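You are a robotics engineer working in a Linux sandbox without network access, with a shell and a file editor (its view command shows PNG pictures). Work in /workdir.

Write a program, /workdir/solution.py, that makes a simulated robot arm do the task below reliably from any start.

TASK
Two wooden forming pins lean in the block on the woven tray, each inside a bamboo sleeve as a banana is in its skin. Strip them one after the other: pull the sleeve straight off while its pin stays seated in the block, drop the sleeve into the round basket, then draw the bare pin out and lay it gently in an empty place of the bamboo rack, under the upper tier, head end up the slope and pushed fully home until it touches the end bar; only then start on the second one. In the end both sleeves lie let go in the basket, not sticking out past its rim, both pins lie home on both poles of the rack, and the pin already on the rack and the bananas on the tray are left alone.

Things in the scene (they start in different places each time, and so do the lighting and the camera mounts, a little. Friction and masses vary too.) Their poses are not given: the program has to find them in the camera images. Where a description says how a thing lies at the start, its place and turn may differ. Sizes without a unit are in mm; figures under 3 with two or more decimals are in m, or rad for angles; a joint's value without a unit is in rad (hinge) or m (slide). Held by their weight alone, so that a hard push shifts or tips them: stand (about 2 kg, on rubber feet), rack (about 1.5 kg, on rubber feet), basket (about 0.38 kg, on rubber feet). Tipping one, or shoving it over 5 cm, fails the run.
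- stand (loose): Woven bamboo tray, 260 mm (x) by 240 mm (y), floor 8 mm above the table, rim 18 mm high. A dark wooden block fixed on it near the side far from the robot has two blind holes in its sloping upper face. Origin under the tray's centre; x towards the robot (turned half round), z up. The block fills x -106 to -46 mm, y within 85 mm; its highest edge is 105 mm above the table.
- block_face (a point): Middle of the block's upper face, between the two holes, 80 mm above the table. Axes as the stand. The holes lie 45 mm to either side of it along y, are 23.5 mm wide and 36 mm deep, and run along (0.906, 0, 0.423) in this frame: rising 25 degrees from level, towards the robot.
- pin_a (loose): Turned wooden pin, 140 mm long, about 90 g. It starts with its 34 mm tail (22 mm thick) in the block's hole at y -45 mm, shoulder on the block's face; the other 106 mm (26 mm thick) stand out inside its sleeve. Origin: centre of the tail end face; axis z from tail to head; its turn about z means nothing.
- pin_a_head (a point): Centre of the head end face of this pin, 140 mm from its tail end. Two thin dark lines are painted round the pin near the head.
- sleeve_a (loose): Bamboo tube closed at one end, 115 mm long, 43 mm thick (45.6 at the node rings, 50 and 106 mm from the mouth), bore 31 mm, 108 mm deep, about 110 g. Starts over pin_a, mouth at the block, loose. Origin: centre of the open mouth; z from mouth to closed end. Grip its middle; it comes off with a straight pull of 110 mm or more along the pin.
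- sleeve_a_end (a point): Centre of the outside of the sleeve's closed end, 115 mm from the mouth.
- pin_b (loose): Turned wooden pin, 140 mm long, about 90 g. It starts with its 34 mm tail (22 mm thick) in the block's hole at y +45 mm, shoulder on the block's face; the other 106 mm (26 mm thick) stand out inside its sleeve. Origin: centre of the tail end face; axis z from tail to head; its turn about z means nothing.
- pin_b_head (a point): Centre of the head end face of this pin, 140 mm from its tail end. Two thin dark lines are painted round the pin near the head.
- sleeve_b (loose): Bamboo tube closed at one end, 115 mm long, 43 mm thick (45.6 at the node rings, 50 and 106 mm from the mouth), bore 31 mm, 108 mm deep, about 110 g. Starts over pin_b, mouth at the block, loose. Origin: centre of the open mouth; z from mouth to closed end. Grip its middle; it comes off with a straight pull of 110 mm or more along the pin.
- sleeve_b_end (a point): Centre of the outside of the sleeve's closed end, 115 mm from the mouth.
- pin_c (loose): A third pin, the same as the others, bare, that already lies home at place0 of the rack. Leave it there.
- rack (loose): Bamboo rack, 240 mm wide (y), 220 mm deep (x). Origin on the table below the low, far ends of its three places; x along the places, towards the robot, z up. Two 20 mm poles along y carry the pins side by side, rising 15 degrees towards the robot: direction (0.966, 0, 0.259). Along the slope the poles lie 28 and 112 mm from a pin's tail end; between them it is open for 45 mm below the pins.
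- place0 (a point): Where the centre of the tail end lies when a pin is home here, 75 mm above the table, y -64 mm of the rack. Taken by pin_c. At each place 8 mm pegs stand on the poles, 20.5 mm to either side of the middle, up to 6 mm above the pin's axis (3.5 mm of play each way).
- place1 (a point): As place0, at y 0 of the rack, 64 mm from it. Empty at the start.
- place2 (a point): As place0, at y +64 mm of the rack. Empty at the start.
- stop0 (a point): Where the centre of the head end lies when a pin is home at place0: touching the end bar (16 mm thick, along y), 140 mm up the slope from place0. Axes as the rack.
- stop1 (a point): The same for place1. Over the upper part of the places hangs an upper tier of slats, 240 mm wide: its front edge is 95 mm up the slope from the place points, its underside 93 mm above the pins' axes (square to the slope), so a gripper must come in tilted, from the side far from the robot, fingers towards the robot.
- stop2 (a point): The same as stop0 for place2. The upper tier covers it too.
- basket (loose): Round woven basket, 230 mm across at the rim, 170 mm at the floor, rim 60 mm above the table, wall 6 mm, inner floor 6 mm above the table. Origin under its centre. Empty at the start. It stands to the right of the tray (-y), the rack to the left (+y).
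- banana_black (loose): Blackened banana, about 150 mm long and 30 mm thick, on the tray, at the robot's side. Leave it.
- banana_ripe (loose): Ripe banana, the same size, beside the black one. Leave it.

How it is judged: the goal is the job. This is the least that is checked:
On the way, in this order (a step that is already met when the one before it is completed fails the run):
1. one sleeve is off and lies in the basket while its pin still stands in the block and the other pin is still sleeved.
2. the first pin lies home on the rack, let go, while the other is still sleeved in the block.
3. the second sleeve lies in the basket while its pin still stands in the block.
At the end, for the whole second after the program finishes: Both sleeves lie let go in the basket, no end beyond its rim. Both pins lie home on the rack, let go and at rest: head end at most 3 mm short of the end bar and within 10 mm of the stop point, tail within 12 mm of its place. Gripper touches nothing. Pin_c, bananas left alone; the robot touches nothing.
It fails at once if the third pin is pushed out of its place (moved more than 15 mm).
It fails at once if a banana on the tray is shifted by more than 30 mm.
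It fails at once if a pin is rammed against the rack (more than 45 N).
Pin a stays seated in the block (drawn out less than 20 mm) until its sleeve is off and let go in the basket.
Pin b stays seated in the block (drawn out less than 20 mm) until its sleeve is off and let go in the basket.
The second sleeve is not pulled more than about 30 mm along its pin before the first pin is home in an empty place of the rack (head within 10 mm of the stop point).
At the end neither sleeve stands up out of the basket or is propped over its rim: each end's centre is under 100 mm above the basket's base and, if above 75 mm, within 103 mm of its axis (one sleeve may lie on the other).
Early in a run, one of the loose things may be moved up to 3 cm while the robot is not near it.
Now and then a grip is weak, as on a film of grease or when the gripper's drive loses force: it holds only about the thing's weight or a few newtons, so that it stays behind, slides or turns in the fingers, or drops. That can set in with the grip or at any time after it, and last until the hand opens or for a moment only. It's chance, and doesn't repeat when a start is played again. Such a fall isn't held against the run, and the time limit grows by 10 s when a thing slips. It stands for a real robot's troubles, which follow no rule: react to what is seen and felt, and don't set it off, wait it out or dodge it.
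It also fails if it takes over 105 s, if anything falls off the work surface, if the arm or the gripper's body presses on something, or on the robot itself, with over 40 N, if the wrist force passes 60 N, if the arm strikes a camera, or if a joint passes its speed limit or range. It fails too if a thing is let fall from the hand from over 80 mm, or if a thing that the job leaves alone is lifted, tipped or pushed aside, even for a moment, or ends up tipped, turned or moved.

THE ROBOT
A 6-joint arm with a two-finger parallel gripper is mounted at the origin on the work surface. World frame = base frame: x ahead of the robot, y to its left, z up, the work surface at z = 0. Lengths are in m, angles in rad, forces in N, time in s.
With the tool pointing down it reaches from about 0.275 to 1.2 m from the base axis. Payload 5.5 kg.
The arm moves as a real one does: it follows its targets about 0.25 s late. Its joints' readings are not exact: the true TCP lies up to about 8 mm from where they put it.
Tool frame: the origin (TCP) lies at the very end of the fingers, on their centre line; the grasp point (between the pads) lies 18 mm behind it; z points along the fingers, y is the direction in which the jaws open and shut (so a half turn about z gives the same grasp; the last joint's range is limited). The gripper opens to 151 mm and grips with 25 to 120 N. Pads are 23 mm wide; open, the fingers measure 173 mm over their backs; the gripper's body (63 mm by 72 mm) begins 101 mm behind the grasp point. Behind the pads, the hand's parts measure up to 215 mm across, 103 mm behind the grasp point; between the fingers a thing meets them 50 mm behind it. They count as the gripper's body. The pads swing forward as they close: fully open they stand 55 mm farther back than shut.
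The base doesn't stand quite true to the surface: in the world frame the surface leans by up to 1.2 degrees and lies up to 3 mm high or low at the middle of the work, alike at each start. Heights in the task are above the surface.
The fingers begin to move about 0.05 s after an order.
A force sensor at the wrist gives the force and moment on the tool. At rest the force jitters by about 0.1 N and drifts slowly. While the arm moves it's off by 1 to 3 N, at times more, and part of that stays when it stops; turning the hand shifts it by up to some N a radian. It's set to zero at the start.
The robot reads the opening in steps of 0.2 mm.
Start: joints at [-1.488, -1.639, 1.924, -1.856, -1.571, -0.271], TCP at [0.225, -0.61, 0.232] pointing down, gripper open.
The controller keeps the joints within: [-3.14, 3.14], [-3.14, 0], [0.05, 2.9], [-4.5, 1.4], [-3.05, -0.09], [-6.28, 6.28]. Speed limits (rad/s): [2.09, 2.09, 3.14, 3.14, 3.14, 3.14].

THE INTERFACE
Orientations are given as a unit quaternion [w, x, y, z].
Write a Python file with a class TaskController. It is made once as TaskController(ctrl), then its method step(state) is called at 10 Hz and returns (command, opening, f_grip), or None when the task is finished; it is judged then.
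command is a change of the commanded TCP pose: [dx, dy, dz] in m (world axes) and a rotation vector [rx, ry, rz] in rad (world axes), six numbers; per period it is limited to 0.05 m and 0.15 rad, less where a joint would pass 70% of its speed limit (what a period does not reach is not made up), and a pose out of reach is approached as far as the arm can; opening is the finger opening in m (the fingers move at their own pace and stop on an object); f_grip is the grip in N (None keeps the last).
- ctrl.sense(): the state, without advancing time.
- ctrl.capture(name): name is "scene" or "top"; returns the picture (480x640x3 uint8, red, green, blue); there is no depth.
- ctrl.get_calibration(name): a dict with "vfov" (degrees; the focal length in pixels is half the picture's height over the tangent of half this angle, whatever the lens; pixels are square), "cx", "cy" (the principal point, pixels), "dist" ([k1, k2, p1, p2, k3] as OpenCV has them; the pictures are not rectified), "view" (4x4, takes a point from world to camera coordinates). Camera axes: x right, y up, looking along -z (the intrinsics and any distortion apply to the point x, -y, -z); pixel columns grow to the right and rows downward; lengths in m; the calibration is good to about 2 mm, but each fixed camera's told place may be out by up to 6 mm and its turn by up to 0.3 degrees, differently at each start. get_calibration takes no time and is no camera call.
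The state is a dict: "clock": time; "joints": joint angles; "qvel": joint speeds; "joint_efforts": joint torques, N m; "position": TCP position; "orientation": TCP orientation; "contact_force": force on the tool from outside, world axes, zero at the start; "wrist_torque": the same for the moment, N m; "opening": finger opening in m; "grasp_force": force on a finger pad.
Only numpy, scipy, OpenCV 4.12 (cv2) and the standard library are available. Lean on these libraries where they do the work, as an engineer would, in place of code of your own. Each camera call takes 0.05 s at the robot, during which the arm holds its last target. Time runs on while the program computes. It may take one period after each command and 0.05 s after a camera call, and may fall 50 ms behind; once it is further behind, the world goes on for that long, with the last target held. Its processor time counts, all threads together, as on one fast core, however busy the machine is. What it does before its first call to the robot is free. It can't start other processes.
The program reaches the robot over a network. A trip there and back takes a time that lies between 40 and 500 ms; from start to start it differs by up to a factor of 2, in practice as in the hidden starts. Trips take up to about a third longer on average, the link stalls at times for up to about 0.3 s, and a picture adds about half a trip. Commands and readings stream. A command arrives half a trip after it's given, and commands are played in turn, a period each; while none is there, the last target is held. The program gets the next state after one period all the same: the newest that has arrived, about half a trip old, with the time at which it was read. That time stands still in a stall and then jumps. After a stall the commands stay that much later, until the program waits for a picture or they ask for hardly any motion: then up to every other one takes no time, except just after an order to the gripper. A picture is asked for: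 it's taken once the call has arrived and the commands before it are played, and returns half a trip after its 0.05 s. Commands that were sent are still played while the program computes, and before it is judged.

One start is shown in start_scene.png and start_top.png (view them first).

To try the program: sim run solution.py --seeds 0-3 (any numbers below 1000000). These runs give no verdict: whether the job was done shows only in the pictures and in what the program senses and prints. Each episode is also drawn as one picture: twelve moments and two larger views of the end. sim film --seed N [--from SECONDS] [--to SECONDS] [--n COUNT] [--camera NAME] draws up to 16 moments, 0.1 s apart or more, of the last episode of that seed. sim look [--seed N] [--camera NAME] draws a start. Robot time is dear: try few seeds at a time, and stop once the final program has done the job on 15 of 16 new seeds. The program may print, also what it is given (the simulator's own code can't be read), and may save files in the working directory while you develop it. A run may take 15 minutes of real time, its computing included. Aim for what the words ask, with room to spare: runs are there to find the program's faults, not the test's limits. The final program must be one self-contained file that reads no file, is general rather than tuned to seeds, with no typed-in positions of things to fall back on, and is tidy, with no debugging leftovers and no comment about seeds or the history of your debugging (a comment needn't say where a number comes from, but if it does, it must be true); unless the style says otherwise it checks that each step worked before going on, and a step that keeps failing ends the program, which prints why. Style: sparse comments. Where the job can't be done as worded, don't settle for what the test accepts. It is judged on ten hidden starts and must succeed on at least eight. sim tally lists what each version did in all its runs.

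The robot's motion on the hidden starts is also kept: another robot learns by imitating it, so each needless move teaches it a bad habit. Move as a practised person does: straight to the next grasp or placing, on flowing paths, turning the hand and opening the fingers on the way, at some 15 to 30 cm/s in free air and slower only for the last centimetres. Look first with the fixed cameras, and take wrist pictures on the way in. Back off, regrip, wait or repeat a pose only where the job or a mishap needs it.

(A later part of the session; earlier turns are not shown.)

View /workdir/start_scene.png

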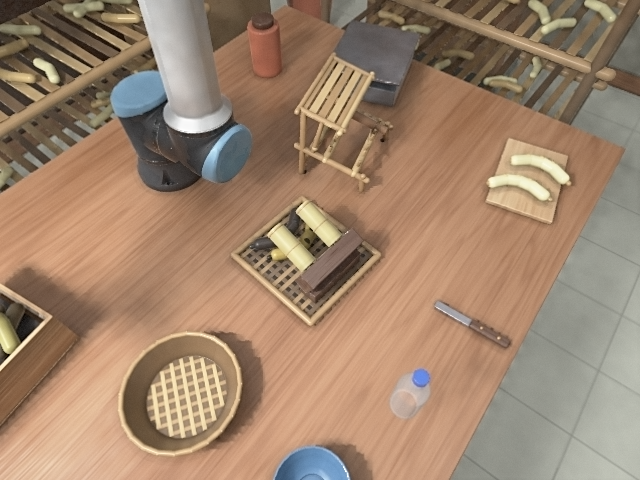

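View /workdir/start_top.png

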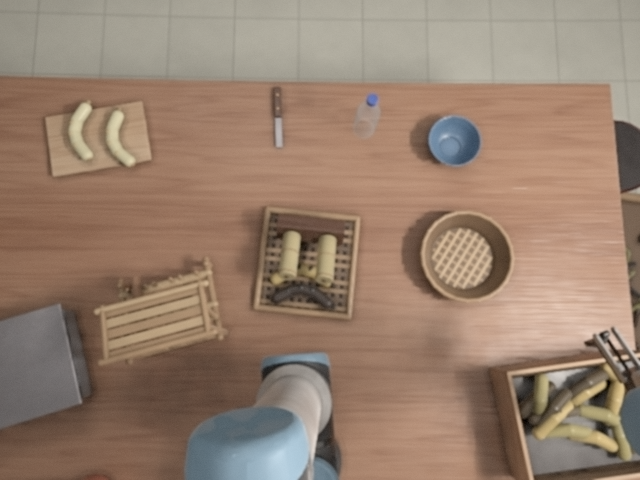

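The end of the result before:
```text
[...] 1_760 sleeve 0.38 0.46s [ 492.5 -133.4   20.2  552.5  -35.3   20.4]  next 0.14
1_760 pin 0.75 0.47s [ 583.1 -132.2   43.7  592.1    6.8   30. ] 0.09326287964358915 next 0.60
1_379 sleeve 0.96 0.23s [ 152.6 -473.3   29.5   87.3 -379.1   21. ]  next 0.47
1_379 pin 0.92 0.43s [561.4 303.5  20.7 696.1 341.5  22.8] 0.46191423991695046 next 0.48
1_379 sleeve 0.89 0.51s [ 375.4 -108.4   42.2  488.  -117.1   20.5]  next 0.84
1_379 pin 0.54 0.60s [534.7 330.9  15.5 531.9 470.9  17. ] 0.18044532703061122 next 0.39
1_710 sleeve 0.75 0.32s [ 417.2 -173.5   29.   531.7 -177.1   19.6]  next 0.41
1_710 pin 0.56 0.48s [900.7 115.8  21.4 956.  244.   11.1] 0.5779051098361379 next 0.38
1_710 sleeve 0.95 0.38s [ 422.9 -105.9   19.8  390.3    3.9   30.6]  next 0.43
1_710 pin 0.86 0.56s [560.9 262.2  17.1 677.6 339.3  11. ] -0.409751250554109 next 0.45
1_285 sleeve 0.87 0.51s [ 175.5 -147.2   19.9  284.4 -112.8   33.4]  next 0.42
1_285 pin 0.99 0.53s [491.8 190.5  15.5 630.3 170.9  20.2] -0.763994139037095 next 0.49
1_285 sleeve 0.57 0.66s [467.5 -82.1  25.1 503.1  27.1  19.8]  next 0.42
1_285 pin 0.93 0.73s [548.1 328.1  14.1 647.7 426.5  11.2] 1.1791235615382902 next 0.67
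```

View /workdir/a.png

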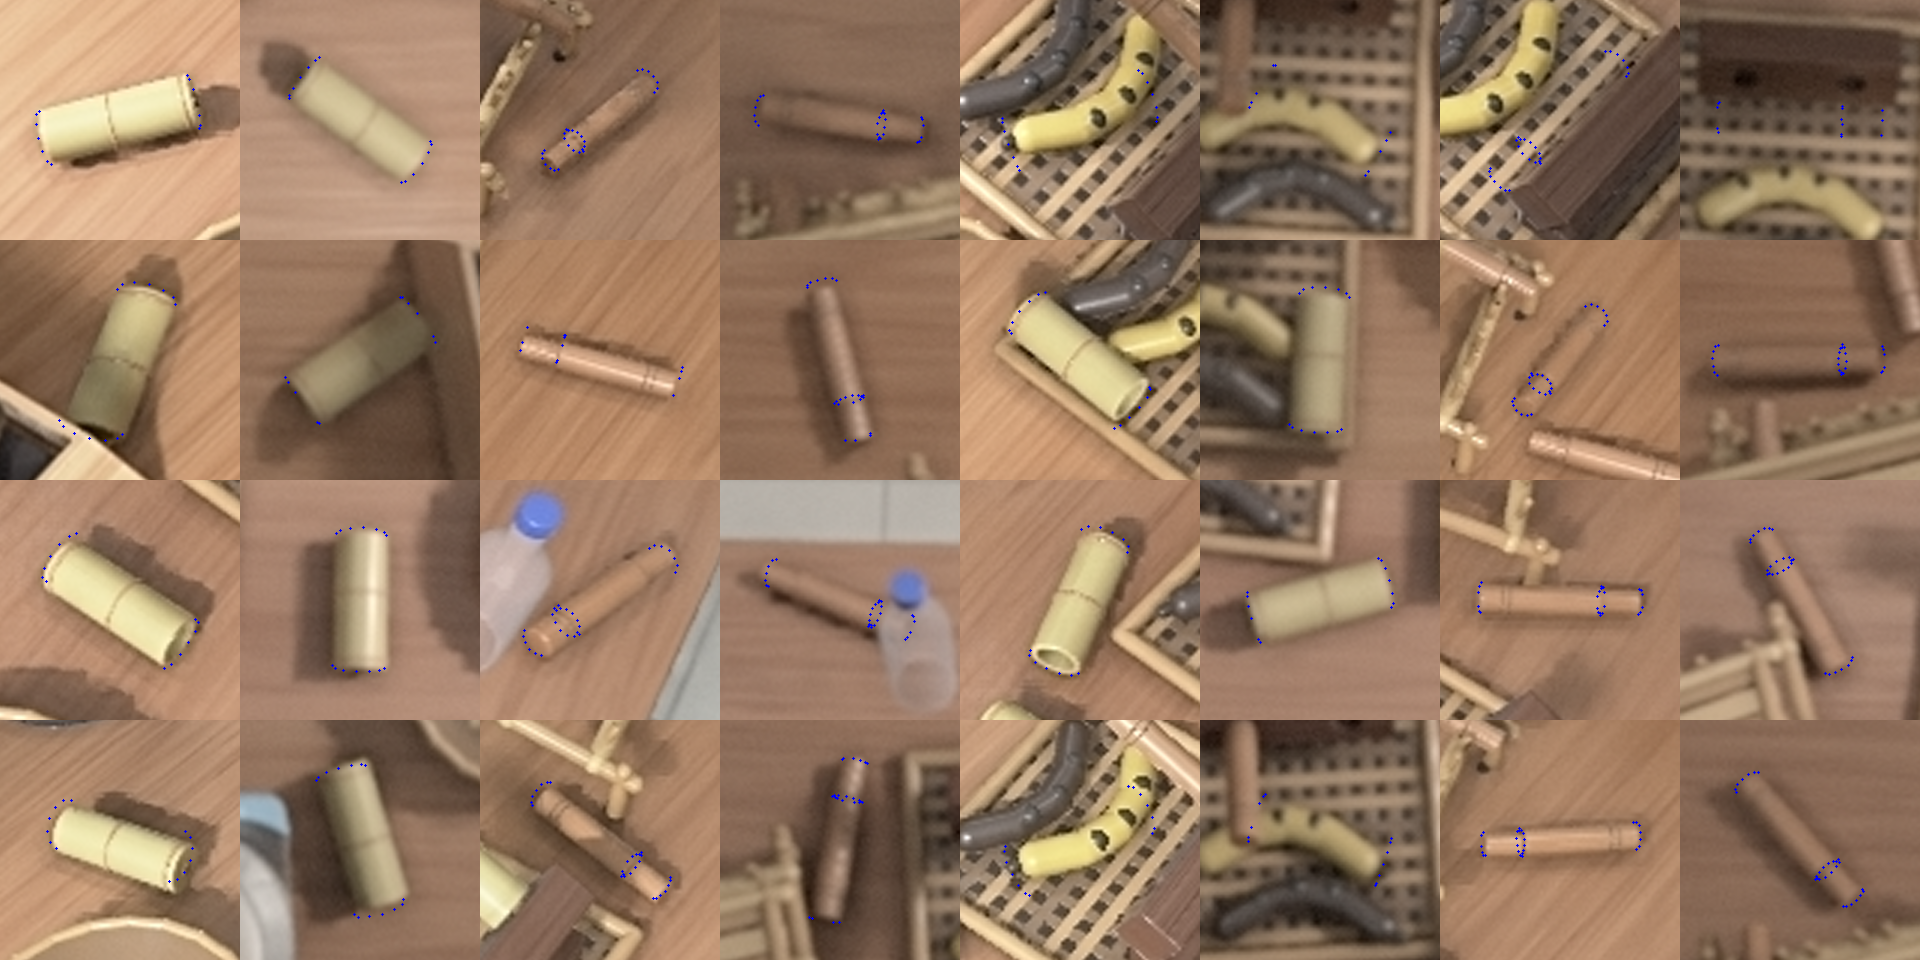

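```bash
cd /workdir; cat > v6.py <<'E'
from v3 import *
np.set_printoptions(precision=2)
for k in ('1_760','1_379','1_710','1_285','002'):
    cams,pics=load(k)
    for n,c in cams.items():c.error=pics[4][4][n=='top']
    S=on_table(*pics[4][5][0])
    for p in pics[:2]:c=cams[p[1]];c.load(p[2],arm_hulls(p[3]));c.remember([S@seated_sleeve(y) for y in(45,-45)])
    for p in pics[-2:]:
        c=cams[p[1]];c.load(p[2],arm_hulls(p[3]));m=c.without(np.ones((480,640),np.uint8),[box((0,60),(-60,60),(25,),S)])==0
        y=c.image[...,0]/c.sleeve_yellow;m&=y>.7
        print(k,p[1],np.percentile(y[m],[10,50,90]),np.percentile(c.warmth[m],[10,50,90]))
    b=on_table(*pics[4][5][2]);c=cams['scene'];m=c.without(np.ones((480,640),np.uint8),[rod((0,0,0),(0,0,60),150,b)])==0
    print([(p[3]['clock'],round(float(np.abs(p[2].astype(int)-pics[0][2])[m].mean()),1)) for p in pics if p[1]=='scene'][:5])
E
python3 v6.py
```

```text
1_760 scene [0.98 1.4  1.66] [1.09 1.22 1.37]
1_760 top [0.86 1.1  1.25] [1.03 1.12 1.21]
[(0.2167, 0.0), (4.9917, 12.7), (10.8333, 39.1), (14.9667, 36.4), (27.9833, 36.4)]
1_379 scene [1.09 1.58 1.78] [0.92 1.06 1.17]
1_379 top [0.91 1.33 1.57] [0.91 1.02 1.18]
[(0.1917, 0.0), (5.5667, 34.5), (11.2417, 34.5), (15.4917, 34.3), (28.6417, 34.3)]
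1_710 scene [1.02 1.9  2.37] [1.07 1.21 1.28]
1_710 top [0.85 1.19 1.31] [1.04 1.14 1.26]
[(0.2083, 0.0), (4.8417, 29.4), (10.6417, 29.4), (15.2167, 29.5), (28.4583, 29.5)]
1_285 scene [1.18 2.21 2.67] [0.98 1.11 1.2 ]
1_285 top [0.86 1.19 1.31] [1.03 1.12 1.25]
[(0.2333, 0.0), (5.2417, 26.0), (11.0167, 24.8), (15.2667, 24.9), (27.8333, 24.9)]
002 scene [0.97 1.37 1.63] [0.87 1.1  1.34]
002 top [0.85 1.05 1.17] [0.92 1.05 1.19]
[(0.1583, 0.0), (4.6167, 37.1), (10.15, 37.5), (13.225, 41.4), (21.4, 37.3)]
```

```bash
cd /workdir; python3 - <<'E'
s=open('p_vis.py').read()
s=s.replace("from scipy.spatial.transform","from scipy.spatial import ConvexHull\nfrom scipy.spatial.transform")
s=s.replace('''class Failure(Exception):
    pass
''','''class Mishap(Exception):
    """A step went wrong and is to be tried again."""


class Failure(Exception):
    """The job cannot go on."""
''')
a=s.index("def arm_hulls");
s=s[:a]+'''def hand_hulls(T, opening):
    half = opening / 2 / MM
    hulls = [box((-33, 33), (-38, 38), (-215, -115), T)]
    for k in (-1, 1):
        knuckle = box((-24, 24), (k * (half + 8), k * (half + 34)), (-44,), T)
        hulls += [np.vstack([knuckle, box((-24, 24), (0, k * 40), (-125,), T)]),
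                  box((-12, 12), (k * half, k * (half + 12)), (-50, 0), T)]
    return hulls


def clearance(poses, opening, obstacles):
    """Least gap between the hand, in each of the poses, and convex obstacles."""
    hulls = hand_hulls(np.eye(4), opening)
    outline = np.vstack([(1 - t) * h[:, None] + t * h[None] for h in hulls for t in (0.25, 0.5)]).reshape(-1, 3)
    outline = np.unique(outline.round(4), axis=0)
    points = np.array([apply(T, outline) for T in poses])
    gaps = np.full(len(poses), 0.05)
    for hull in obstacles:
        near = np.all((points > hull.min(0) - 0.02) & (points < hull.max(0) + 0.02), axis=2)
        if near.any():
            planes = ConvexHull(hull, qhull_options="QJ").equations
            np.minimum.at(gaps, np.nonzero(near)[0], (points[near] @ planes[:, :3].T + planes[:, 3]).max(1))
    return gaps


'''+s[a:]
a=s.index("    T, half = tcp_pose(state)");b=s.index("# ---------------------------------------------------------------- vision")
s=s[:a]+'''    return [rod(a, b, r, rounded=True) for a, b, r in spans] + hand_hulls(tcp_pose(state), state["opening"])


'''+s[b:]
s=s.replace("spans = [(at(0, 176), at(1, 176), 85),","spans = [(at(0, 176), at(1, 176), 68),")
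a=s.index("    def slide");b=s.index("    def align")
s=s[:a]+'''    def slide(self, template, corner, reach):
        """Whole-pixel shift within `reach` at which the unmasked yellowness best fits a template."""
        h, w = template.shape[:2]
        image, free = self.window(corner - reach, (h + 2 * reach, w + 2 * reach))
        model, free = 0.75 * template[..., 0].clip(-4, 10), np.float32(free)
        gain = 2 * cv2.matchTemplate(image[..., 0].clip(-3, 7.5) * free, model, cv2.TM_CCORR)
        gain -= cv2.matchTemplate(free, model * model, cv2.TM_CCORR)
        gain -= 2 * np.float32(0) 
        return np.array(cv2.minMaxLoc(gain)[3]) - reach

'''.replace("        gain -= 2 * np.float32(0) \n","")+s[b:]
s=s.replace("start, _ = camera.slide(template, corner, reach)","start = camera.slide(template, corner, reach)")
s=s.replace('''        return motion, info, np.array([flow(P, Q, X, middle) for Q in moved]).T / 1e-4
''','''        J = np.array([flow(P, Q, X, middle) for Q in moved]).T / 1e-4
        if self.round:
            return motion[:2], info[:2, :2] / 4, J[:2] * (np.arange(9) != 2)
        return motion, info, J

    def seen(self, camera):
        """Share of it that the arm does not hide."""
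        u, v = np.rint(project(camera.matrix() @ self.pose(), np.vstack([v for v, _ in self.parts]))).astype(int).T
        return camera.free[v.clip(0, 479), u.clip(0, 639)].mean()

    def track(self, cameras):
        """Follow it if it has been moved, and say whether it has."""
        cameras = [c for c in cameras if self.seen(c) > 0.45]
        before = self.place.copy()
        for reach in (18, 3, 2) if cameras else ():
            H, b = np.eye(3) * 100, np.zeros(3)
            for camera in cameras:
                motion, info, J = self.observe(camera, reach)
                H, b = H + J[:, :3].T @ info @ J[:, :3], b + J[:, :3].T @ info @ motion
            self.place = self.place + np.linalg.solve(H, b)
            if np.linalg.norm((self.place - before) * [1, 1, 0.1]) < 0.0025:
                self.place = before
                return False
        return bool(cameras)
''')
s=s.replace('''            if len(thing.yaws[0]) == 1:
                motion, J, info = motion[:2], J[:2] * [1, 1, 0, 1, 1, 1, 1, 1, 1], info[:2, :2] / 4
''','')
s=s.replace("def observe(self, camera, reach=3)","def observe(self, camera, reach)")
s=s.replace('''    def __init__(self, name, parts, height, yaws):
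        self.name, self.parts, self.height, self.yaws = name, parts, height, yaws''','''    def __init__(self, name, parts, height, round=False):
        self.name, self.parts, self.height, self.round = name, parts, height, round''')
s=s.replace("        for yaws in self.yaws:","        for yaws in ([180], [0]) if self.round else (range(140, 221, 10), range(-20, 21, 8), range(-4, 5, 2)):")
s=s.replace('''    def follow(self''','''    def hulls(self):
        return [apply(self.pose(), v) for v, _ in self.model()]

    def follow(self''')
a=s.index("def make_things");b=s.index("def ramp")
s=s[:a]+s[b:]
s=s.replace("(1 - ramp(warm, 1.15, 1.4))","(1 - ramp(yellow * warm, 1.05, 1.35))  # a banana is deeper")
s=s.replace('''        darker = (b''','''        colour *= 1 - ramp(np.abs(yellow[..., 1] - yellow[..., 3]), 0.15, 0.3)
        darker = (b''')
a=s.index("    def sections");b=s.index("    def likeness")
s=s[:a]+'''    def sections(self, middles, axes, along, across):
        """Per camera, the maps sampled on a grid laid over each candidate's outline."""
        for P, eye, maps in self.views:
            sight = (middles - eye) / np.linalg.norm(middles - eye, axis=1, keepdims=True)
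            sides = np.cross(axes, sight)
            sine = np.linalg.norm(sides, axis=1, keepdims=True).clip(0.3)
            stretch = 1 + 1.7 * self.radius / self.length * np.sqrt(1.001 - sine ** 2) / sine  # the end faces show too
            m, a, s = (np.float32(v @ P[:, :3].T)[:, None, None] for v in (middles - eye, axes * stretch, sides / sine))
            h = m + np.float32(along)[:, None, None] * a + np.float32(across)[:, None] * s
            pixels = (h[..., :2] / h[..., 2:]).reshape(len(middles), -1, 2)
            yield np.moveaxis(cv2.remap(maps, pixels, None, cv2.INTER_LINEAR).reshape(*h.shape[:3], 4), 3, 0)

'''+s[b:]
a=s.index("    def score");b=s.index("    def fit")
s=s[:a]+'''    def score(self, middles, axes, count=18):
        """Mean likeness of each candidate, and the share of it that is in sight."""
        start = self.buried - self.length / 2
        ends = [self.length / 2 + 0.004] + ([] if self.buried else [start - 0.004])
        along = np.r_[start + (np.arange(count) + 0.5) / count * (self.length - self.buried), ends]
        across = np.array([-1.4, -0.7, 0, 0.7, 1.4] if self.kind == "sleeve" else [-1.2, -0.4, 0, 0.4, 1.2]) * self.radius
        total = seen = 0
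        for maps in self.sections(middles, axes, along, across):
            like = self.likeness(*maps)
            total = total + (like[:, :count].sum(1) - 1.5 * like[:, count:].clip(0).sum(1)) / count
            seen = seen + maps[3, :, :count, 2].mean(1)
        return total / len(self.views), seen / len(self.views)

'''+s[b:]
s=s.replace("hidden=(), fresh=False):\n        self.kind, self.views = kind, []","hidden=(), fresh=False, buried=0.0):\n        self.kind, self.buried, self.fresh, self.views = kind, buried, fresh, []")
s=s.replace("scores = self.score(middles, axes) - 20 * sunk.clip(0)","scores, seen = self.score(middles, axes)\n            scores = scores - 20 * sunk.clip(0)")
s=s.replace("return found, scores[best[0]]","return found, scores[best[0]] / (1 if self.fresh else max(seen[best[0]], 0.3))")
s=s.replace("(len(middles), 1)), 6) for a in yaws","(len(middles), 1)), 7)[0] for a in yaws")
s=s.replace("0:0.061:0.02]","0:0.081:0.02]").replace("np.sum(lit > 0.7)","np.sum(lit > 0.8)").replace("x, y, z = np.mgrid[0.1:0.92:0.009, -0.62:0.62:0.009,","x, y, z = np.mgrid[0.1:0.96:0.009, -0.66:0.66:0.009,")
s=s.replace('''        middles = apply(on_table(0, 0, 0), np.c_[x, y, z + self.radius])[allowed(x, y)]
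''','''        middles = apply(on_table(0, 0, 0), np.c_[x, y, z + self.radius])
        middles = middles[allowed(middles)]
''').replace("where allowed(x, y) holds","where allowed(middles) holds")
s=s.replace("sunk = self.radius - 0.002 - apply(np.linalg.inv(on_table(0, 0, 0)), ends)[..., 2].min(0)","sunk = self.radius - 0.002 - height(ends).min(0)")
s=s.replace('''def tcp_pose''','''def local(T, X):
    return (X - T[:3, 3]) @ T[:3, :3]


def height(X):
    return local(on_table(0, 0, 0), X)[..., 2]


def tcp_pose''')
open('p_vis.py','w').write(s)
E
cat > p_ctl.py <<'E'


# ---------------------------------------------------------------- motion

FAST, NEAR = 0.27, 0.10  # m/s in free air and close to things
TURN_RATE = 1.0          # rad/s
GRIP = 35                # N
LEVER = 0.27             # from the wrist sensor to the grasp point
DOWN = np.diag([-1.0, 1, -1, 1])
FACING = Rot.from_euler("x", np.pi)  # hand pointing down, jaws along y


def hand(T, s=0.0, y=0.0, n=0.0, lean=0.0, back=0.0):
    """TCP pose for a grasp point at (s, y, n) mm in T, the hand leaning towards -x and drawn `back`."""
    return T @ frame(s, y, n, rise=lean) @ DOWN @ frame(0, 0, 18 - back)


class Arm:
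    """Motions are generators that yield one TCP target per period."""

    def __init__(self, state):
        self.state, self.target, self.opening = state, tcp_pose(state), state["opening"]
        self.wrenches = deque([np.r_[state["contact_force"], state["wrist_torque"]]], maxlen=8)
        self.held = None  # width of the thing in the fingers

    def update(self, state):
        if state["clock"] > self.state["clock"]:
            self.wrenches.append(np.r_[state["contact_force"], state["wrist_torque"]])
            self.state = state

    def command(self, T):
        turn = Rot.from_matrix(T[:3, :3] @ self.target[:3, :3].T).as_rotvec()
        step, self.target = np.r_[T[:3, 3] - self.target[:3, 3], turn], T
        return step, self.opening, GRIP

    def lost(self):
        return self.held is not None and self.state["opening"] < self.held - 0.006

    def at(self, T):
        """Commanded grasp point in frame T, in mm."""
        return local(T, apply(self.target, np.array([0, 0, -18 * MM]))) / MM

    def rest(self):
        return np.mean(list(self.wrenches)[-2:], axis=0)

    def side_force(self, change):
        """Force along the jaws, read from the moment, which is far less noisy."""
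        return -change[3:] @ self.target[:3, 0] / LEVER

    def wait(self, seconds):
        for _ in range(round(seconds / DT)):
            yield self.target

    def settle(self, within):
        for _ in range(20):
            if np.linalg.norm(self.state["position"] - self.target[:3, 3]) < within:
                return
            yield self.target
        self.target = tcp_pose(self.state)
        raise Mishap("the arm does not reach its target")

    def move(self, *legs):
        """Flow through (pose, speed) legs, rounding the corners."""
        def coordinates(T):
            return np.r_[T[:3, 3], (Rot.from_matrix(T[:3, :3]) * FACING).as_euler("ZYX")]

        knots, times = [coordinates(self.target)], [0.0]
        for T, speed in legs:
            knots.append(coordinates(T))
            d = knots[-1] - knots[-2]
            times.append(times[-1] + max(np.linalg.norm(d[:3]) / speed, np.linalg.norm(d[3:]) / TURN_RATE, 0.01))
        ticks = np.arange(-2, np.ceil(times[-1] / DT) + 4) * DT
        path = [np.convolve(np.interp(ticks, times, c), [0.2, 0.3, 0.3, 0.2], "valid") for c in np.transpose(knots)]
        rest = self.rest()
        for p in np.transpose(path):
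            if np.linalg.norm(self.wrenches[-1][:3] - rest[:3]) > 22:
                yield tcp_pose(self.state)
                raise Mishap("the hand ran into something")
            T = np.eye(4)
            T[:3, :3], T[:3, 3] = (Rot.from_euler("ZYX", p[3:]) * FACING).as_matrix(), p[:3]
            yield T

    def nudge(self, d, speed=0.04):
        yield from self.move((shifted(self.target, d), speed))

    def touch(self, direction, distance, speed, rest=None, firm=False):
        """Creep until something is felt and stop there. Returns the wrench felt, or None."""
        origin, gone, first = self.target, 0.0, self.rest()
        past = deque([first] * 3, maxlen=6)
        for _ in range(150):
            reached = (self.state["position"] - origin[:3, 3]) @ direction
            if reached > distance - 0.0005:
                return None
            gone = min(gone + speed(gone) * DT, distance + 0.001)
            yield shifted(origin, gone * direction)
            base = np.median(past, axis=0) if rest is None else rest
            change = self.wrenches[-1] - base
            past.append(self.wrenches[-1])
            against, moment = -change[:3] @ direction, np.linalg.norm(change[3:])
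            if against > 12 if firm else against > 1.5 or (against > 0.4 and moment > 0.1) or abs(self.side_force(change)) > 1.5:
                reached = (self.state["position"] - origin[:3, 3]) @ direction
                here, felt = shifted(origin, (reached - 0.0002) * direction), [change]
                for back in (0.0015, 0, 0, 0):
                    yield shifted(here, -back * direction)
                    felt.append(self.wrenches[-1] - base)
                return max(felt, key=lambda w: np.linalg.norm(w[:3]))
        raise Mishap("the arm does not advance")

    def clasp(self, width, play):
        """Close on a thing, stepping across to it if one finger meets it first. Returns that step."""
        self.opening = min(self.opening, width + 2 * play)
        yield from self.settle(0.001)
        rest, jaws, across = self.rest(), self.target[:3, 1], 0.0
        while self.state["opening"] > width + 0.002 and self.opening > width - 0.004:
            side = self.side_force(self.wrenches[-1] - rest)
            if abs(side) > 0.4:
                self.opening = self.state["opening"]
                across = np.sign(side) * (self.opening - width) / 2
                yield shifted(self.target, across * jaws)
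                yield from self.settle(0.0015)
                break
            self.opening -= 0.002
            yield self.target
        self.opening = width - 0.012
        for _ in range(15):
            yield self.target
            if self.state["grasp_force"] > 0.7 * GRIP or self.state["opening"] < width - 0.006:
                break
        if abs(self.state["opening"] - width) > 0.006:
            raise Mishap("the fingers did not close on it")
        self.held = width
        trim = np.clip(self.side_force(self.wrenches[-1] - rest) / 6000, -0.0015, 0.0015)
        yield shifted(self.target, trim * jaws)
        return across + trim

    def release(self, opening):
        self.held, self.opening = None, opening
        yield from self.wait(0.2)


# ---------------------------------------------------------------- the job

WIDTH = {"sleeve": 43 * MM, "pin": 26 * MM}
SLEEVE_GRASP, PIN_GRASP = 62, 77  # mm from mouth or tail, by the centre of mass
LEAN = 18                         # degrees; keeps the hand clear of the upper tier
FARTHEST = 89                     # mm up the slope; beyond it the fingers meet the pegs
TRIES = 4


def upright(T):
    """The same origin and x axis, with y level."""
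    y = np.cross([0, 0, 1], T[:3, 0])
    y /= np.linalg.norm(y)
    T = T.copy()
    T[:3, 1], T[:3, 2] = y, np.cross(T[:3, 0], y)
    return T


def reversed_pose(T, length):
    return T @ frame(length) @ np.diag([-1.0, -1, 1, 1])


class TaskController:
    def __init__(self, ctrl):
        self.ctrl = ctrl
        self.stand, self.rack, self.basket = self.things = (
            Thing("stand", stand_model(), 0.03), Thing("rack", rack_model(), 0.19),
            Thing("basket", basket_model(), 0.04, round=True))
        self.scene, self.top = self.cameras = Camera(ctrl, "scene", 0.7), Camera(ctrl, "top", 1.1)
        self.arm = Arm(ctrl.sense())
        self.lookout = self.arm.target  # the start pose, which hides and shades nothing
        self.sleeved, self.places = [45, -45], [0, 64]  # y of the holes and of the empty places, in mm
        self.hole = None
        self.binned = []                     # poses of the sleeves in the basket
        self.across = self.rack_across = 0.0  # how far off the hand must aim along its jaws, learnt by touch
        self.way = []                        # legs that lead clear of where the hand is
        self.job = self.run()

    def step(self, state):
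        self.arm.update(state)
        try:
            target = self.job.throw(Mishap("it slipped out of the fingers")) if self.arm.lost() else next(self.job)
        except StopIteration:
            return None
        except (Failure, Mishap) as why:
            print("Stopped:", why)
            return None
        return self.arm.command(target)

    def run(self):
        self.survey()
        while self.sleeved:
            self.hole = self.sleeved[0]
            yield from self.attempt("sleeve", self.strip, self.stand.pose() @ seated_sleeve(self.hole))
            yield from self.attempt("pin", self.rack_pin, self.pin)
        yield from self.arm.move(self.way[0])
        yield from self.arm.settle(0.005)
        print("Done: both sleeves are in the basket and both pins are home.")

    def attempt(self, kind, action, pose):
        where = "seated"
        for _ in range(TRIES):
            try:
                yield from action(where, pose)
                return
            except Mishap as why:
                print(f"{self.arm.state['clock']:.1f} s, {kind}: {why}")
            where, pose = yield from self.recover(kind)
            print(f"The {kind} is found: {where}.")
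        raise Failure(f"the {kind} is not where it belongs after {TRIES} tries")

    # ---- looking

    def look(self, *cameras):
        for camera in cameras:
            rgb = self.ctrl.capture(camera.name)
            self.arm.update(self.ctrl.sense())
            camera.load(rgb, arm_hulls(self.arm.state))

    def survey(self):
        self.set_sleeved(self.sleeved)
        self.look(*self.cameras)
        for thing in self.things:
            thing.search(self.top)
        for _ in range(3):
            adjust(self.cameras, self.things)
        for camera in self.cameras:
            camera.remember([self.stand.pose() @ seated_sleeve(y) for y in self.sleeved])

    def set_sleeved(self, holes):
        self.sleeved = holes
        self.stand.extras = [part for y in holes for part in sleeve_model(seated_sleeve(y))]

    def other_sleeves(self):
        poses = [self.stand.pose() @ seated_sleeve(y) for y in self.sleeved if y != self.hole] + self.binned
        return [rod((-3, 0, 0), (118, 0, 0), 24, T) for T in poses]

    def find_seated(self, kind, far):
        """Pose of the sleeve on its pin, or of the pin in its hole, up to about `far` mm out; or None."""
        seat = self.stand.pose() @ (seated_sleeve if kind == "sleeve" else seated_pin)(self.hole)
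        finder = Finder(kind, self.cameras, self.other_sleeves(), buried=0.045 * (kind == "pin"))
        T, score = finder.fit(seat @ frame(far / 4), (far / 2, 1.5, 1.5, 1, 1.5))
        out = local(seat, T[:3, 3])[0] / MM
        self.note('seated', kind, out, score)
        return seat @ frame(out if out > 4 else 0) if score > 0.4 and out > -8 else None

    def in_hand(self, kind, camera, grasp):
        """How far the thing has stayed behind in the fingers (mm), and how far it has turned (degrees)."""
        T = shifted(tcp_pose(self.arm.state), -self.across * self.arm.target[:3, 1]) @ np.linalg.inv(grasp)
        finder = Finder(kind, [camera], self.other_sleeves(), buried=0.045 * (kind == "pin"))
        spread = (22, 1.5, 2, 0.7, 14) if kind == "sleeve" else (20, 2, 1, 1, 1)
        found, score = finder.fit(T, spread, pull=0.02)
        behind = -local(T, apply(found, np.array([finder.length / 2, 0, 0])))[0] / MM + finder.length / 2 / MM
        turned = np.degrees(np.arcsin(found[:3, 0] @ T[:3, 2]))
        self.note('in hand', kind, behind, turned, score)
        return (behind if behind > 8 else 0, turned if abs(turned) > 12 else 0) if score > 0.4 else (0, 0)

    def lies_in_basket(self, T):
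        ends = local(self.basket.pose(), apply(T, np.array([[0, 0, 0], [115 * MM, 0, 0]])))
        return np.all(np.linalg.norm(ends[:, :2], axis=1) < 0.103) and np.all(ends[:, 2] < 0.09)

    def aim(self, T, more=0.0):
        return shifted(T, (self.across + more) * T[:3, 1])

    def go(self, *legs):
        way, self.way = self.way, []
        yield from self.arm.move(*way, *legs)

    # ---- sleeves

    def strip(self, where, pose):
        if where != "in the basket":
            s, turned = yield from (self.pull_sleeve(pose) if where == "seated" else self.pick_sleeve(pose))
            pose = yield from self.drop_sleeve(s, turned)
        self.binned.append(pose)
        self.set_sleeved(self.sleeved[1:])
        self.stand.track(self.cameras)
        self.rack.track(self.cameras)
        self.pin = self.find_seated("pin", 16)
        if self.pin is None:
            self.pin = self.stand.pose() @ seated_pin(self.hole)

    def pull_sleeve(self, S):
        arm, first = self.arm, len(self.sleeved) == 2
        out = local(self.stand.pose() @ seated_sleeve(self.hole), S[:3, 3])[0] / MM
        arm.opening = 0.076 if first else 0.064
        S = self.aim(S)
        yield from self.go((hand(S, SLEEVE_GRASP, back=100), FAST), (hand(S, SLEEVE_GRASP, back=62 if first else 35), FAST),
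                           *([] if first else [(hand(S, SLEEVE_GRASP), NEAR)]))
        if first:
            self.look(self.scene)
            if self.stand.track([self.scene]):
                self.look(self.top)
                self.stand.track(self.cameras)
                S = self.aim(self.stand.pose() @ seated_sleeve(self.hole) @ frame(out))
                self.way = [(hand(S, SLEEVE_GRASP, back=55), NEAR)]
            yield from self.go((hand(S, SLEEVE_GRASP), NEAR))
        step = yield from arm.clasp(WIDTH["sleeve"], 0.014 if first else 0.006)
        self.across += step
        self.note('across', self.across / MM)
        S = shifted(S, step * S[:3, 1])
        off = SLEEVE_GRASP + 132 - out
        yield from arm.move((hand(S, SLEEVE_GRASP + 8, n=2.5), 0.05), (hand(S, off, n=8), 0.12))
        yield from arm.settle(0.02)
        self.look(self.scene)
        behind, turned = self.in_hand("sleeve", self.scene, hand(np.eye(4), SLEEVE_GRASP))
        self.basket.track([self.scene])
        self.way = [(hand(S, off + behind, n=9), NEAR)] if behind else []
        self.way.append((hand(S, off + behind + 3, 70, 15), FAST))
        return SLEEVE_GRASP + behind, turned

    def pick_sleeve(self, T):
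        options = [(upright(P), s, 0, lean) for P in (T, reversed_pose(T, 115)) for s in (57.5, 45, 70, 33, 82)
                   for lean in (0, 20, 40)]
        costs = [abs(s - 57.5) / 5 + lean / 8 + 2 * P[0, 0] for P, s, _, lean in options]
        s, _, lean = yield from self.pick("sleeve", options, costs)
        return s, -lean

    def drop_sleeve(self, s, turned):
        """Lower it level into the freest part of the basket, let go, and return where it lies."""
        arm = self.arm
        yaw = self.stand.place[2] + (np.pi if arm.target[0, 0] < 0 else 0)
        B = on_table(*self.basket.place[:2], yaw)
        y, z = 36, 44
        if self.binned:
            ends = local(B, apply(self.binned[0], np.array([[0, 0, 0], [115 * MM, 0, 0]])))[:, 1] / MM
            y = -38 if ends.mean() > 0 else 38
            z = 44 if np.min(-np.sign(y) * (ends - y)) > 62 else 75
        lean = np.clip(-turned, -35, 45)
        z += 6 * bool(turned) + 60 * abs(np.sin(np.radians(turned + lean)))
        x, aimed = s - 57.5, self.aim(B)
        yield from self.go((hand(aimed, x, y, z + 85, lean), FAST), (hand(aimed, x, y, z + 28, lean), FAST),
                           (hand(aimed, x, y, z, lean), NEAR))
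        yield from arm.settle(0.004)
        yield from arm.release(0.056)
        self.look(*self.cameras)
        self.way = [(shifted(arm.target, [0, 0, 0.145 - z * MM]), FAST)]
        finder = Finder("sleeve", [self.scene], self.other_sleeves())
        T, score = finder.fit(B @ frame(-57.5, y, 32), (12, 15, 5, 12, 6))
        self.note('basket', score, local(B, apply(T, np.array([[0, 0, 0], [115 * MM, 0, 0]]))).ravel() / MM)
        if score < 0.35 or not self.lies_in_basket(T):
            raise Mishap("it is not seen in the basket")
        return T

    # ---- pins

    def rack_pin(self, where, pose):
        arm = self.arm
        if where == "seated":
            s, n, lean = yield from self.draw_pin(pose)
        elif where == "on the rack":
            s, n, lean = PIN_GRASP, 0, LEAN
        else:
            options = [(upright(pose), s, n, lean) for s in (PIN_GRASP, 68, 86, 58) for lean in (LEAN, 28) for n in (0, 9)]
            costs = [abs(s - PIN_GRASP) / 5 + (lean - LEAN) / 5 + n / 5 for _, s, n, lean in options]
            s, n, lean = yield from self.pick("pin", options, costs)
        K = self.aim(self.rack.pose() @ SLOPE @ frame(0, self.places[0]), self.rack_across)
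        short = min(s - 12, FARTHEST - 6)
        corner = hand(K, 10, 190 - self.places[0], 95 + n, lean)
        if where == "on the rack":
            arm.opening = 0.044
            yield from self.go((corner, FAST), (hand(K, 62, lean=lean, back=60), FAST), (hand(K, 62, lean=lean), 0.05))
            yield from arm.clasp(WIDTH["pin"], 0.009)
            yield from self.push_home(K, None, None)
        else:
            if local(K, arm.target[:3, 3])[0] > 0 or local(K, arm.target[:3, 3])[1] > 0.15:
                self.way.append((corner, FAST))
            yield from self.go((hand(K, 35, 20, 55 + n, lean), FAST), (hand(K, short, 0, 22 + n, lean), NEAR))
            yield from arm.settle(0.004)
            rest = yield from self.lay_down(K, n)
            yield from self.push_home(K, None if rest is None else s, rest)
        yield from arm.release(0.042)
        self.places = self.places[1:]
        self.way = [(arm.target @ frame(0, 0, -80), 0.2), (hand(K, 25, 190, 120, LEAN), FAST)]
        self.look(*self.cameras)
        self.check_rack(K)
        if self.sleeved:
            self.stand.track(self.cameras)
            self.binned[0] = Finder("sleeve", self.cameras).fit(self.binned[0], (10, 20, 3, 12, 4), pull=0.002)[0]

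    def check_rack(self, K):
        T, score = Finder("pin", [self.scene], self.rack.hulls()[-10:]).fit(K, (6, 3, 2, 1, 1))
        self.note('on rack', local(K, T[:3, 3]) / MM, score)

    def draw_pin(self, P):
        arm, P = self.arm, self.aim(P)
        out = local(self.stand.pose() @ seated_pin(self.hole), P[:3, 3])[0] / MM
        arm.opening = 0.056
        yield from self.go((hand(P, PIN_GRASP, lean=LEAN, back=85), FAST), (hand(P, PIN_GRASP, lean=LEAN, back=35), FAST),
                           (hand(P, PIN_GRASP, lean=LEAN), NEAR))
        step = yield from arm.clasp(WIDTH["pin"], 0.006)
        self.across += step
        self.note('across', self.across / MM)
        P, drawn = shifted(P, step * P[:3, 1]), PIN_GRASP + 52 - out
        yield from arm.move((hand(P, drawn, n=1.1, lean=LEAN), 0.065))
        yield from arm.settle(0.012)
        self.look(self.top)
        behind, _ = self.in_hand("pin", self.top, hand(np.eye(4), PIN_GRASP, lean=LEAN))
        if behind > 24:
            yield from arm.move((hand(P, PIN_GRASP + behind + 8 - out, lean=LEAN), 0.04))
            yield from arm.settle(0.002)
            raise Mishap("it stayed behind in its hole")
        self.rack.track([self.top])
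        self.way = [(hand(P, drawn + behind, n=1.5, lean=LEAN), 0.065)] if behind else []
        self.way.append((hand(P, drawn + behind + 6, n=55, lean=LEAN), 0.2))
        return PIN_GRASP + behind, 0, LEAN

    def lay_down(self, K, n):
        """Lower the pin between the pegs. Returns the unloaded wrench, or None if it does not lie as it was gripped."""
        arm, up = self.arm, K[:3, 2]
        for _ in range(5):
            above = (arm.at(K)[2] - n) * MM
            felt = yield from arm.touch(-up, above + 0.007, lambda gone: 0.012 if above - gone > 0.002 else 0.004)
            if felt is None:
                print("The poles were not felt.")
                return None
            above, side = arm.at(K)[2] - n, arm.side_force(felt)
            self.note('down', arm.at(K), felt[:3] @ K[:3, :3], side)
            if abs(side) > 0.25 * abs(felt[:3] @ up):
                step = np.sign(side) * np.clip(0.002 + above * 0.0003, 0.002, 0.006)
                self.rack_across += step
                yield from arm.nudge(step * K[:3, 1] + 0.001 * up)
                yield from arm.settle(0.0007)
            elif above < 5:
                yield from arm.nudge(0.0006 * up)
                return self.wrenches_before - 0 if False else arm.rest()
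            else:
                print("The pin has shifted in the fingers; letting the poles level it.")
                arm.opening = WIDTH["pin"] - 0.0008
                yield from arm.wait(0.3)
                yield from arm.touch(-up, (above - 1) * MM, lambda gone: 0.008, rest=arm.rest(), firm=True)
                return None
        raise Mishap("it does not go between the pegs")

    def push_home(self, K, expected, rest):
        """Push the pin up the slope until the end bar is felt; grip it afresh if that is in doubt."""
        arm, fresh = self.arm, rest is None
        for _ in range(4):
            if fresh:
                yield from arm.release(0.042)
                yield from arm.move((hand(K, min(arm.at(K)[0], 66), arm.at(K)[1], 0, LEAN), 0.04))
                yield from arm.clasp(WIDTH["pin"], 0.008)
                yield from arm.nudge(0.0015 * K[:3, 2])
                yield from arm.settle(0.0005)
            start = arm.at(K)[0]
            felt = yield from arm.touch(K[:3, 0], (FARTHEST - start) * MM, lambda gone: 0.008)
            self.note('home', arm.at(K), None if felt is None else felt[:3] @ K[:3, :3])
            if felt is not None and -felt[:3] @ K[:3, 0] > 2.5 and (fresh or abs(arm.at(K)[0] - expected) < 6):
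                return
            print("The end bar was not felt where it should be; gripping afresh.")
            fresh = True
        raise Mishap("it does not go home")

    # ---- after a mishap

    def recover(self, kind):
        """Let go, get clear, and find out where the thing is now."""
        arm = self.arm
        yield from arm.release(max(arm.opening, WIDTH[kind] + 0.018))
        self.way = []
        yield from arm.move((arm.target @ frame(0, 0, -85), 0.15))
        if np.linalg.norm(local(self.stand.pose(), arm.target[:3, 3])[:2]) < 0.15:
            yield from arm.settle(0.01)
            self.look(*self.cameras)
            T = self.find_seated(kind, 70 if kind == "sleeve" else 24)
            if T is not None:
                return "seated", T
        yield from arm.move((shifted(arm.target, [0, 0, max(0.01, 0.27 - arm.target[2, 3])]), FAST), *self.round_base(self.lookout))
        yield from arm.settle(0.01)
        self.look(*self.cameras)
        for thing in self.things:
            thing.track(self.cameras)
        T = self.find_seated(kind, 70 if kind == "sleeve" else 24)
        if T is not None:
            return "seated", T
        return self.find_sleeve() if kind == "sleeve" else self.find_pin()

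    def round_base(self, T):
        """Legs to T that keep high and away from the arm's own base."""
        middle = shifted(T, (self.arm.target[:3, 3] - T[:3, 3]) / 2)
        middle[:3, :3] = FACING.as_matrix()
        middle[:2, 3] *= max(1, 0.48 / np.linalg.norm(middle[:2, 3]))
        middle[2, 3] = 0.28
        return ([(middle, 0.3)] if np.linalg.norm(self.arm.target[:2, 3] - T[:2, 3]) > 0.5 else []) + [(T, 0.3)]

    def in_basket(self, X):
        return np.linalg.norm(local(self.basket.pose(), X)[:, :2], axis=1) < 0.11

    def find_sleeve(self):
        if self.binned:
            self.binned[0] = Finder("sleeve", self.cameras).fit(self.binned[0], (8, 12, 3, 8, 4))[0]
        T, score = Finder("sleeve", self.cameras, self.other_sleeves(), fresh=True).search(lambda X: height(X) < 0.11)
        self.note('search', T[:3, 3], score)
        if score < 0.3:
            raise Failure("the sleeve cannot be found")
        return "in the basket" if self.lies_in_basket(T) else "fallen", T

    def find_pin(self):
        K = self.rack.pose() @ SLOPE
        taken = [v for y in (-64, 0, 64) if y not in self.places for v, _ in pin_model(K @ frame(0, y))]
        finder = Finder("pin", self.cameras, self.other_sleeves() + taken, fresh=True)
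        block = self.stand.pose() @ frame(-75, 0, 50)
        T, score = finder.search(lambda X: np.any(np.abs(local(block, X)) > [0.04, 0.09, 0.055], axis=1))
        self.note('search', T[:3, 3], score)
        tier = self.rack.hulls()[-10:]
        for y in self.places:
            P, fit = Finder("pin", [self.scene], taken + tier, fresh=True).fit(K @ frame(-8, y), (10, 2, 2, 1, 2))
            self.note('rack', y, local(K, P[:3, 3]) / MM, fit)
            if fit > max(0.25, score - 0.2):
                self.places.sort(key=lambda other: other != y)
                return "on the rack", P
        if score < 0.35:
            raise Failure("the pin cannot be found")
        self.note('head', finder.head_sign(T))
        return "fallen", T if finder.head_sign(T) > 0 else reversed_pose(T, 140)

    def pick(self, kind, options, costs):
        """Pick a fallen thing up by the freest of the (pose, s, n, lean) options; returns the grasp (s, n, lean) made."""
        arm, width = self.arm, WIDTH[kind]
        obstacles = self.stand.hulls()[1:] + self.rack.hulls() + self.basket.hulls()[2:] + self.other_sleeves()
        opening = width + 0.022
        gaps = np.min([clearance([hand(P, s, 0, n, lean, back) for P, s, n, lean in options], opening, obstacles)
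                       for back in (0, 40, 80)], axis=0) / MM
        reach = np.array([np.linalg.norm(hand(P, s, 0, n, lean, 260)[:2, 3]) for P, s, n, lean in options])
        best = np.argmax(2 * gaps.clip(max=8) - costs - (0.31 - reach).clip(0) / MM)
        P, s, n, lean = options[best]
        self.note('pick', s, n, lean, gaps[best], reach[best], P[:3, 0])
        if gaps[best] < -8 or reach[best] < 0.27:
            raise Failure(f"the {kind} lies where the hand cannot get at it")
        ends = apply(P, np.array([[0, 0, 0], [0.115 if kind == "sleeve" else 0.14, 0, 0]]))
        if height(ends).mean() < width / 2 + 0.008:
            P = on_table(*P[:2, 3], np.arctan2(P[1, 0], P[0, 0])) @ frame(0, 0, width / 2 / MM)
        P = shifted(P, self.across * self.stand.pose()[:3, 1])
        arm.opening = opening
        over = hand(P, s, 0, n, lean, 110)
        over[2, 3] = max(over[2, 3], 0.2)
        yield from arm.move(*self.round_base(over), (hand(P, s, 0, n, lean, 90), FAST), (hand(P, s, 0, n, lean, 38), NEAR))
        yield from arm.settle(0.002)
        fingers = arm.target[:3, 2]
        felt = yield from arm.touch(fingers, 0.038, lambda gone: 0.02 if gone < 0.02 else 0.008)
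        if felt is not None:
            yield from arm.nudge(-0.003 * fingers)
        s, _, n = arm.at(P)
        self.note('picked', s, n, felt)
        if n > 14:
            raise Mishap("something is in the way of the fingers")
        yield from arm.clasp(width, 0.011)
        lifted = arm.target @ frame(0, 0, -90)
        self.way = [(arm.target @ frame(0, 0, -20), NEAR), (lifted, FAST), (shifted(lifted, [0, 0, max(0, 0.19 - lifted[2, 3])]), FAST)]
        return s, n, lean
E
python3 - <<'E'
s=open('/workdir/p_ctl.py').read()
s=s.replace("return self.wrenches_before - 0 if False else arm.rest()","yield from arm.settle(0.0005)\n                return arm.rest()")
open('/workdir/p_ctl.py','w').write(s)
s=open('/workdir/p_dbg.py').read()
s=s.replace("    def where(s):","""    def note(s, *a):
        print(' %.1f' % s.arm.state['clock'], *[np.round(x, 2) if isinstance(x, (float, np.floating, np.ndarray)) else x for x in a])
    def where(s):""").replace("_Base = TaskController","np.set_printoptions(suppress=True, linewidth=200)\n_track = Thing.track\ndef _tr(s, c):\n    b = s.place.copy(); r = _track(s, c)\n    if r: print('   moved', s.name, ((s.place - b) * 1000).round(1))\n    return r\nThing.track = _tr\n_Base = TaskController")
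open('/workdir/p_dbg.py','w').write(s)
E
cat > t2.py <<'E'
from v3 import *
import time,sys,glob
# offline: tracking and in-hand fits on recorded pictures
for k in ('1_760','1_379','1_710','1_285','000','001','002','003'):
    cams,pics=load(k)
    for n,c in cams.items():c.error=pics[4][4][n=='top']
    pl=pics[4][5];th=[Thing("stand", stand_model(), 0.03), Thing("rack", rack_model(), 0.19),Thing("basket", basket_model(), 0.04, round=True)]
    for t,p in zip(th,pl):t.place=p.copy()
    S=th[0].pose()
    for p in pics[:2]:c=cams[p[1]];c.load(p[2],arm_hulls(p[3]));c.remember([S@seated_sleeve(y) for y in(45,-45)])
    print(k)
    for j in range(2,8 if '_' in k else 12):
        p=pics[j];c=cams[p[1]];c.load(p[2],arm_hulls(p[3]));o=[]
        th[0].extras=[q for y in((45,-45) if j<4 else(-45,)) for q in sleeve_model(seated_sleeve(y))]
        for t,q in zip(th,pl):
            t.place=q.copy();t0=time.time();t.track([c]);o.append('%.1f %s %dms'%(t.seen(c),((t.place-q)*1000).round(0),(time.time()-t0)*1000))
        print('  ',j,p[1][:3],' | '.join(o))
E
OMP_NUM_THREADS=1 python3 t2.py
```

```text
1_760
   2 sce 0.6 [0. 0. 0.] 30ms | 0.0 [0. 0. 0.] 0ms | 1.0 [0. 0. 0.] 22ms
   3 top 0.7 [0. 0. 0.] 21ms | 1.0 [0. 0. 0.] 20ms | 0.2 [0. 0. 0.] 0ms
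   4 sce 1.0 [0. 0. 0.] 26ms | 0.5 [0. 0. 0.] 21ms | 1.0 [-26.  12.   0.] 60ms
   5 top 0.3 [0. 0. 0.] 0ms | 1.0 [0. 0. 0.] 21ms | 0.4 [-26.  12.   0.] 50ms
   6 sce 1.0 [0. 0. 0.] 43ms | 1.0 [0. 0. 0.] 34ms | 1.0 [-26.  12.   0.] 65ms
   7 top 1.0 [0. 0. 0.] 20ms | 1.0 [0. 0. 0.] 20ms | 1.0 [-26.  13.   0.] 44ms
1_379
   2 sce 0.6 [0. 0. 0.] 23ms | 0.1 [0. 0. 0.] 0ms | 1.0 [23. -2.  0.] 59ms
   3 top 0.6 [0. 0. 0.] 19ms | 1.0 [0. 0. 0.] 20ms | 0.0 [ 7. 56.  0.] 46ms
   4 sce 1.0 [0. 0. 0.] 24ms | 0.9 [0. 0. 0.] 21ms | 1.0 [23. -2.  0.] 62ms
   5 top 0.2 [0. 0. 0.] 0ms | 1.0 [0. 0. 0.] 21ms | 1.0 [23. -3.  0.] 46ms
   6 sce 1.0 [0. 0. 0.] 23ms | 1.0 [0. 0. 0.] 20ms | 1.0 [23. -2.  0.] 62ms
   7 top 1.0 [0. 0. 0.] 20ms | 1.0 [0. 0. 0.] 21ms | 1.0 [22. -2.  0.] 47ms
1_710
   2 sce 0.8 [0. 0. 0.] 33ms | 0.1 [0. 0. 0.] 0ms | 1.0 [-14.  -7.   0.] 81ms
   3 top 0.6 [0. 0. 0.] 20ms | 1.0 [0. 0. 0.] 21ms | 1.0 [-14.  -7.   0.] 47ms
   4 sce 1.0 [0. 0. 0.] 24ms | 0.4 [0. 0. 0.] 0ms | 1.0 [-14.  -7.   0.] 64ms
   5 top 0.3 [0. 0. 0.] 0ms | 1.0 [0. 0. 0.] 21ms | 0.8 [-14.  -6.   0.] 48ms
   6 sce 1.0 [0. 0. 0.] 23ms | 1.0 [0. 0. 0.] 19ms | 1.0 [-14.  -7.   0.] 64ms
   7 top 1.0 [0. 0. 0.] 20ms | 1.0 [0. 0. 0.] 20ms | 1.0 [-14.  -7.   0.] 47ms
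1_285
   2 sce 0.8 [0. 0. 0.] 24ms | 0.1 [0. 0. 0.] 0ms | 1.0 [16.  3.  0.] 50ms
   3 top 0.6 [0. 0. 0.] 20ms | 1.0 [0. 0. 0.] 20ms | 0.5 [15.  7.  0.] 48ms
   4 sce 1.0 [0. 0. 0.] 23ms | 0.9 [0. 0. 0.] 21ms | 1.0 [16.  3.  0.] 52ms
   5 top 0.3 [0. 0. 0.] 0ms | 1.0 [0. 0. 0.] 20ms | 0.4 [0. 0. 0.] 0ms
   6 sce 1.0 [0. 0. 0.] 24ms | 1.0 [0. 0. 0.] 21ms | 1.0 [16.  3.  0.] 52ms
   7 top 1.0 [0. 0. 0.] 19ms | 1.0 [0. 0. 0.] 20ms | 1.0 [15.  4.  0.] 48ms
000
   2 sce 0.6 [0. 0. 0.] 23ms | 0.1 [0. 0. 0.] 0ms | 1.0 [  3. -17.   0.] 62ms
   3 top 0.7 [0. 0. 0.] 22ms | 1.0 [0. 0. 0.] 22ms | 0.6 [  3. -15.   0.] 46ms
   4 sce 1.0 [0. 0. 0.] 23ms | 0.9 [0. 0. 0.] 19ms | 1.0 [  3. -17.   0.] 64ms
   5 top 0.2 [0. 0. 0.] 0ms | 1.0 [0. 0. 0.] 22ms | 1.0 [  3. -16.   0.] 48ms
   6 sce 0.9 [0. 0. 0.] 23ms | 1.0 [0. 0. 0.] 20ms | 0.7 [  3. -18.   0.] 62ms
   7 top 1.0 [0. 0. 0.] 22ms | 1.0 [0. 0. 0.] 22ms | 0.5 [  1. -17.   0.] 47ms
   8 sce 1.0 [0. 0. 0.] 22ms | 0.8 [0. 0. 0.] 20ms | 1.0 [  3. -16.   0.] 62ms
   9 top 1.0 [0. 0. 0.] 22ms | 0.2 [0. 0. 0.] 0ms | 1.0 [  3. -15.   0.] 49ms
   10 sce 1.0 [0. 0. 0.] 24ms | 0.8 [0. 0. 0.] 20ms | 1.0 [  3. -16.   0.] 63ms
   11 top 1.0 [0. 0. 0.] 22ms | 0.2 [0. 0. 0.] 0ms | 1.0 [  3. -15.   0.] 47ms
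001
   2 sce 0.8 [0. 0. 0.] 25ms | 0.1 [0. 0. 0.] 0ms | 1.0 [15. 11.  0.] 56ms
   3 top 0.6 [0. 0. 0.] 20ms | 1.0 [0. 0. 0.] 20ms | 0.4 [0. 0. 0.] 0ms
   4 sce 1.0 [0. 0. 0.] 23ms | 0.6 [0. 0. 0.] 20ms | 1.0 [15. 11.  0.] 56ms
   5 top 0.3 [0. 0. 0.] 0ms | 1.0 [0. 0. 0.] 21ms | 0.5 [14. 11.  0.] 48ms
   6 sce 1.0 [0. 0. 0.] 24ms | 1.0 [0. 0. 0.] 21ms | 0.7 [15. 11.  0.] 58ms
   7 top 1.0 [0. 0. 0.] 20ms | 1.0 [0. 0. 0.] 21ms | 0.5 [13.  8.  0.] 49ms
   8 sce 1.0 [0. 0. 0.] 23ms | 0.9 [0. 0. 0.] 21ms | 1.0 [15. 11.  0.] 55ms
   9 top 1.0 [0. 0. 0.] 19ms | 0.4 [0. 0. 0.] 0ms | 1.0 [15. 12.  0.] 46ms
   10 sce 1.0 [0. 0. 0.] 23ms | 0.8 [0. 0. 0.] 21ms | 1.0 [15. 11.  0.] 57ms
   11 top 1.0 [0. 0. 0.] 19ms | 0.4 [0. 0. 0.] 0ms | 1.0 [15. 13.  0.] 46ms
002
   2 sce 0.8 [0. 0. 0.] 23ms | 0.2 [0. 0. 0.] 0ms | 1.0 [ 23. -10.   0.] 59ms
   3 top 0.5 [0. 0. 0.] 21ms | 1.0 [0. 0. 0.] 21ms | 0.5 [24. -9.  0.] 47ms
   4 sce 1.0 [0. 0. 0.] 24ms | 0.5 [0. 0. 0.] 20ms | 1.0 [ 23. -10.   0.] 61ms
   5 top 0.3 [0. 0. 0.] 0ms | 1.0 [0. 0. 0.] 22ms | 0.7 [22. -9.  0.] 48ms
   6 sce 0.9 [0. 0. 0.] 23ms | 1.0 [0. 0. 0.] 20ms | 0.7 [ 21. -11.   0.] 60ms
   7 top 1.0 [0. 0. 0.] 21ms | 1.0 [0. 0. 0.] 21ms | 0.4 [ 20. -10.   0.] 47ms
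   8 sce 1.0 [0. 0. 0.] 24ms | 0.8 [0. 0. 0.] 20ms | 1.0 [ 22. -11.   0.] 61ms
   9 top 1.0 [0. 0. 0.] 22ms | 0.3 [0. 0. 0.] 0ms | 1.0 [22. -9.  0.] 48ms
   10 sce 1.0 [0. 0. 0.] 23ms | 0.8 [0. 0. 0.] 20ms | 1.0 [ 23. -11.   0.] 60ms
   11 top 1.0 [0. 0. 0.] 23ms | 0.4 [0. 0. 0.] 0ms | 1.0 [22. -9.  0.] 47ms
003
   2 sce 0.7 [0. 0. 0.] 26ms | 0.0 [0. 0. 0.] 0ms | 1.0 [21. -8.  0.] 61ms
   3 top 0.6 [0. 0. 0.] 19ms | 1.0 [0. 0. 0.] 20ms | 0.6 [22. -6.  0.] 48ms
   4 sce 1.0 [0. 0. 0.] 26ms | 0.8 [0. 0. 0.] 22ms | 1.0 [21. -8.  0.] 63ms
   5 top 0.3 [0. 0. 0.] 0ms | 1.0 [0. 0. 0.] 21ms | 0.6 [21. -6.  0.] 48ms
   6 sce 1.0 [0. 0. 0.] 25ms | 1.0 [0. 0. 0.] 21ms | 0.8 [21. -8.  0.] 60ms
   7 top 1.0 [0. 0. 0.] 20ms | 1.0 [0. 0. 0.] 20ms | 0.6 [19. -8.  0.] 50ms
   8 sce 1.0 [0. 0. 0.] 25ms | 0.8 [0. 0. 0.] 22ms | 1.0 [21. -8.  0.] 62ms
   9 top 1.0 [0. 0. 0.] 20ms | 0.4 [0. 0. 0.] 0ms | 1.0 [22. -6.  0.] 48ms
   10 sce 1.0 [0. 0. 0.] 26ms | 0.8 [0. 0. 0.] 22ms | 1.0 [21. -8.  0.] 60ms
   11 top 1.0 [0. 0. 0.] 19ms | 0.4 [0. 0. 0.] 0ms | 1.0 [22. -6.  0.] 48ms
```

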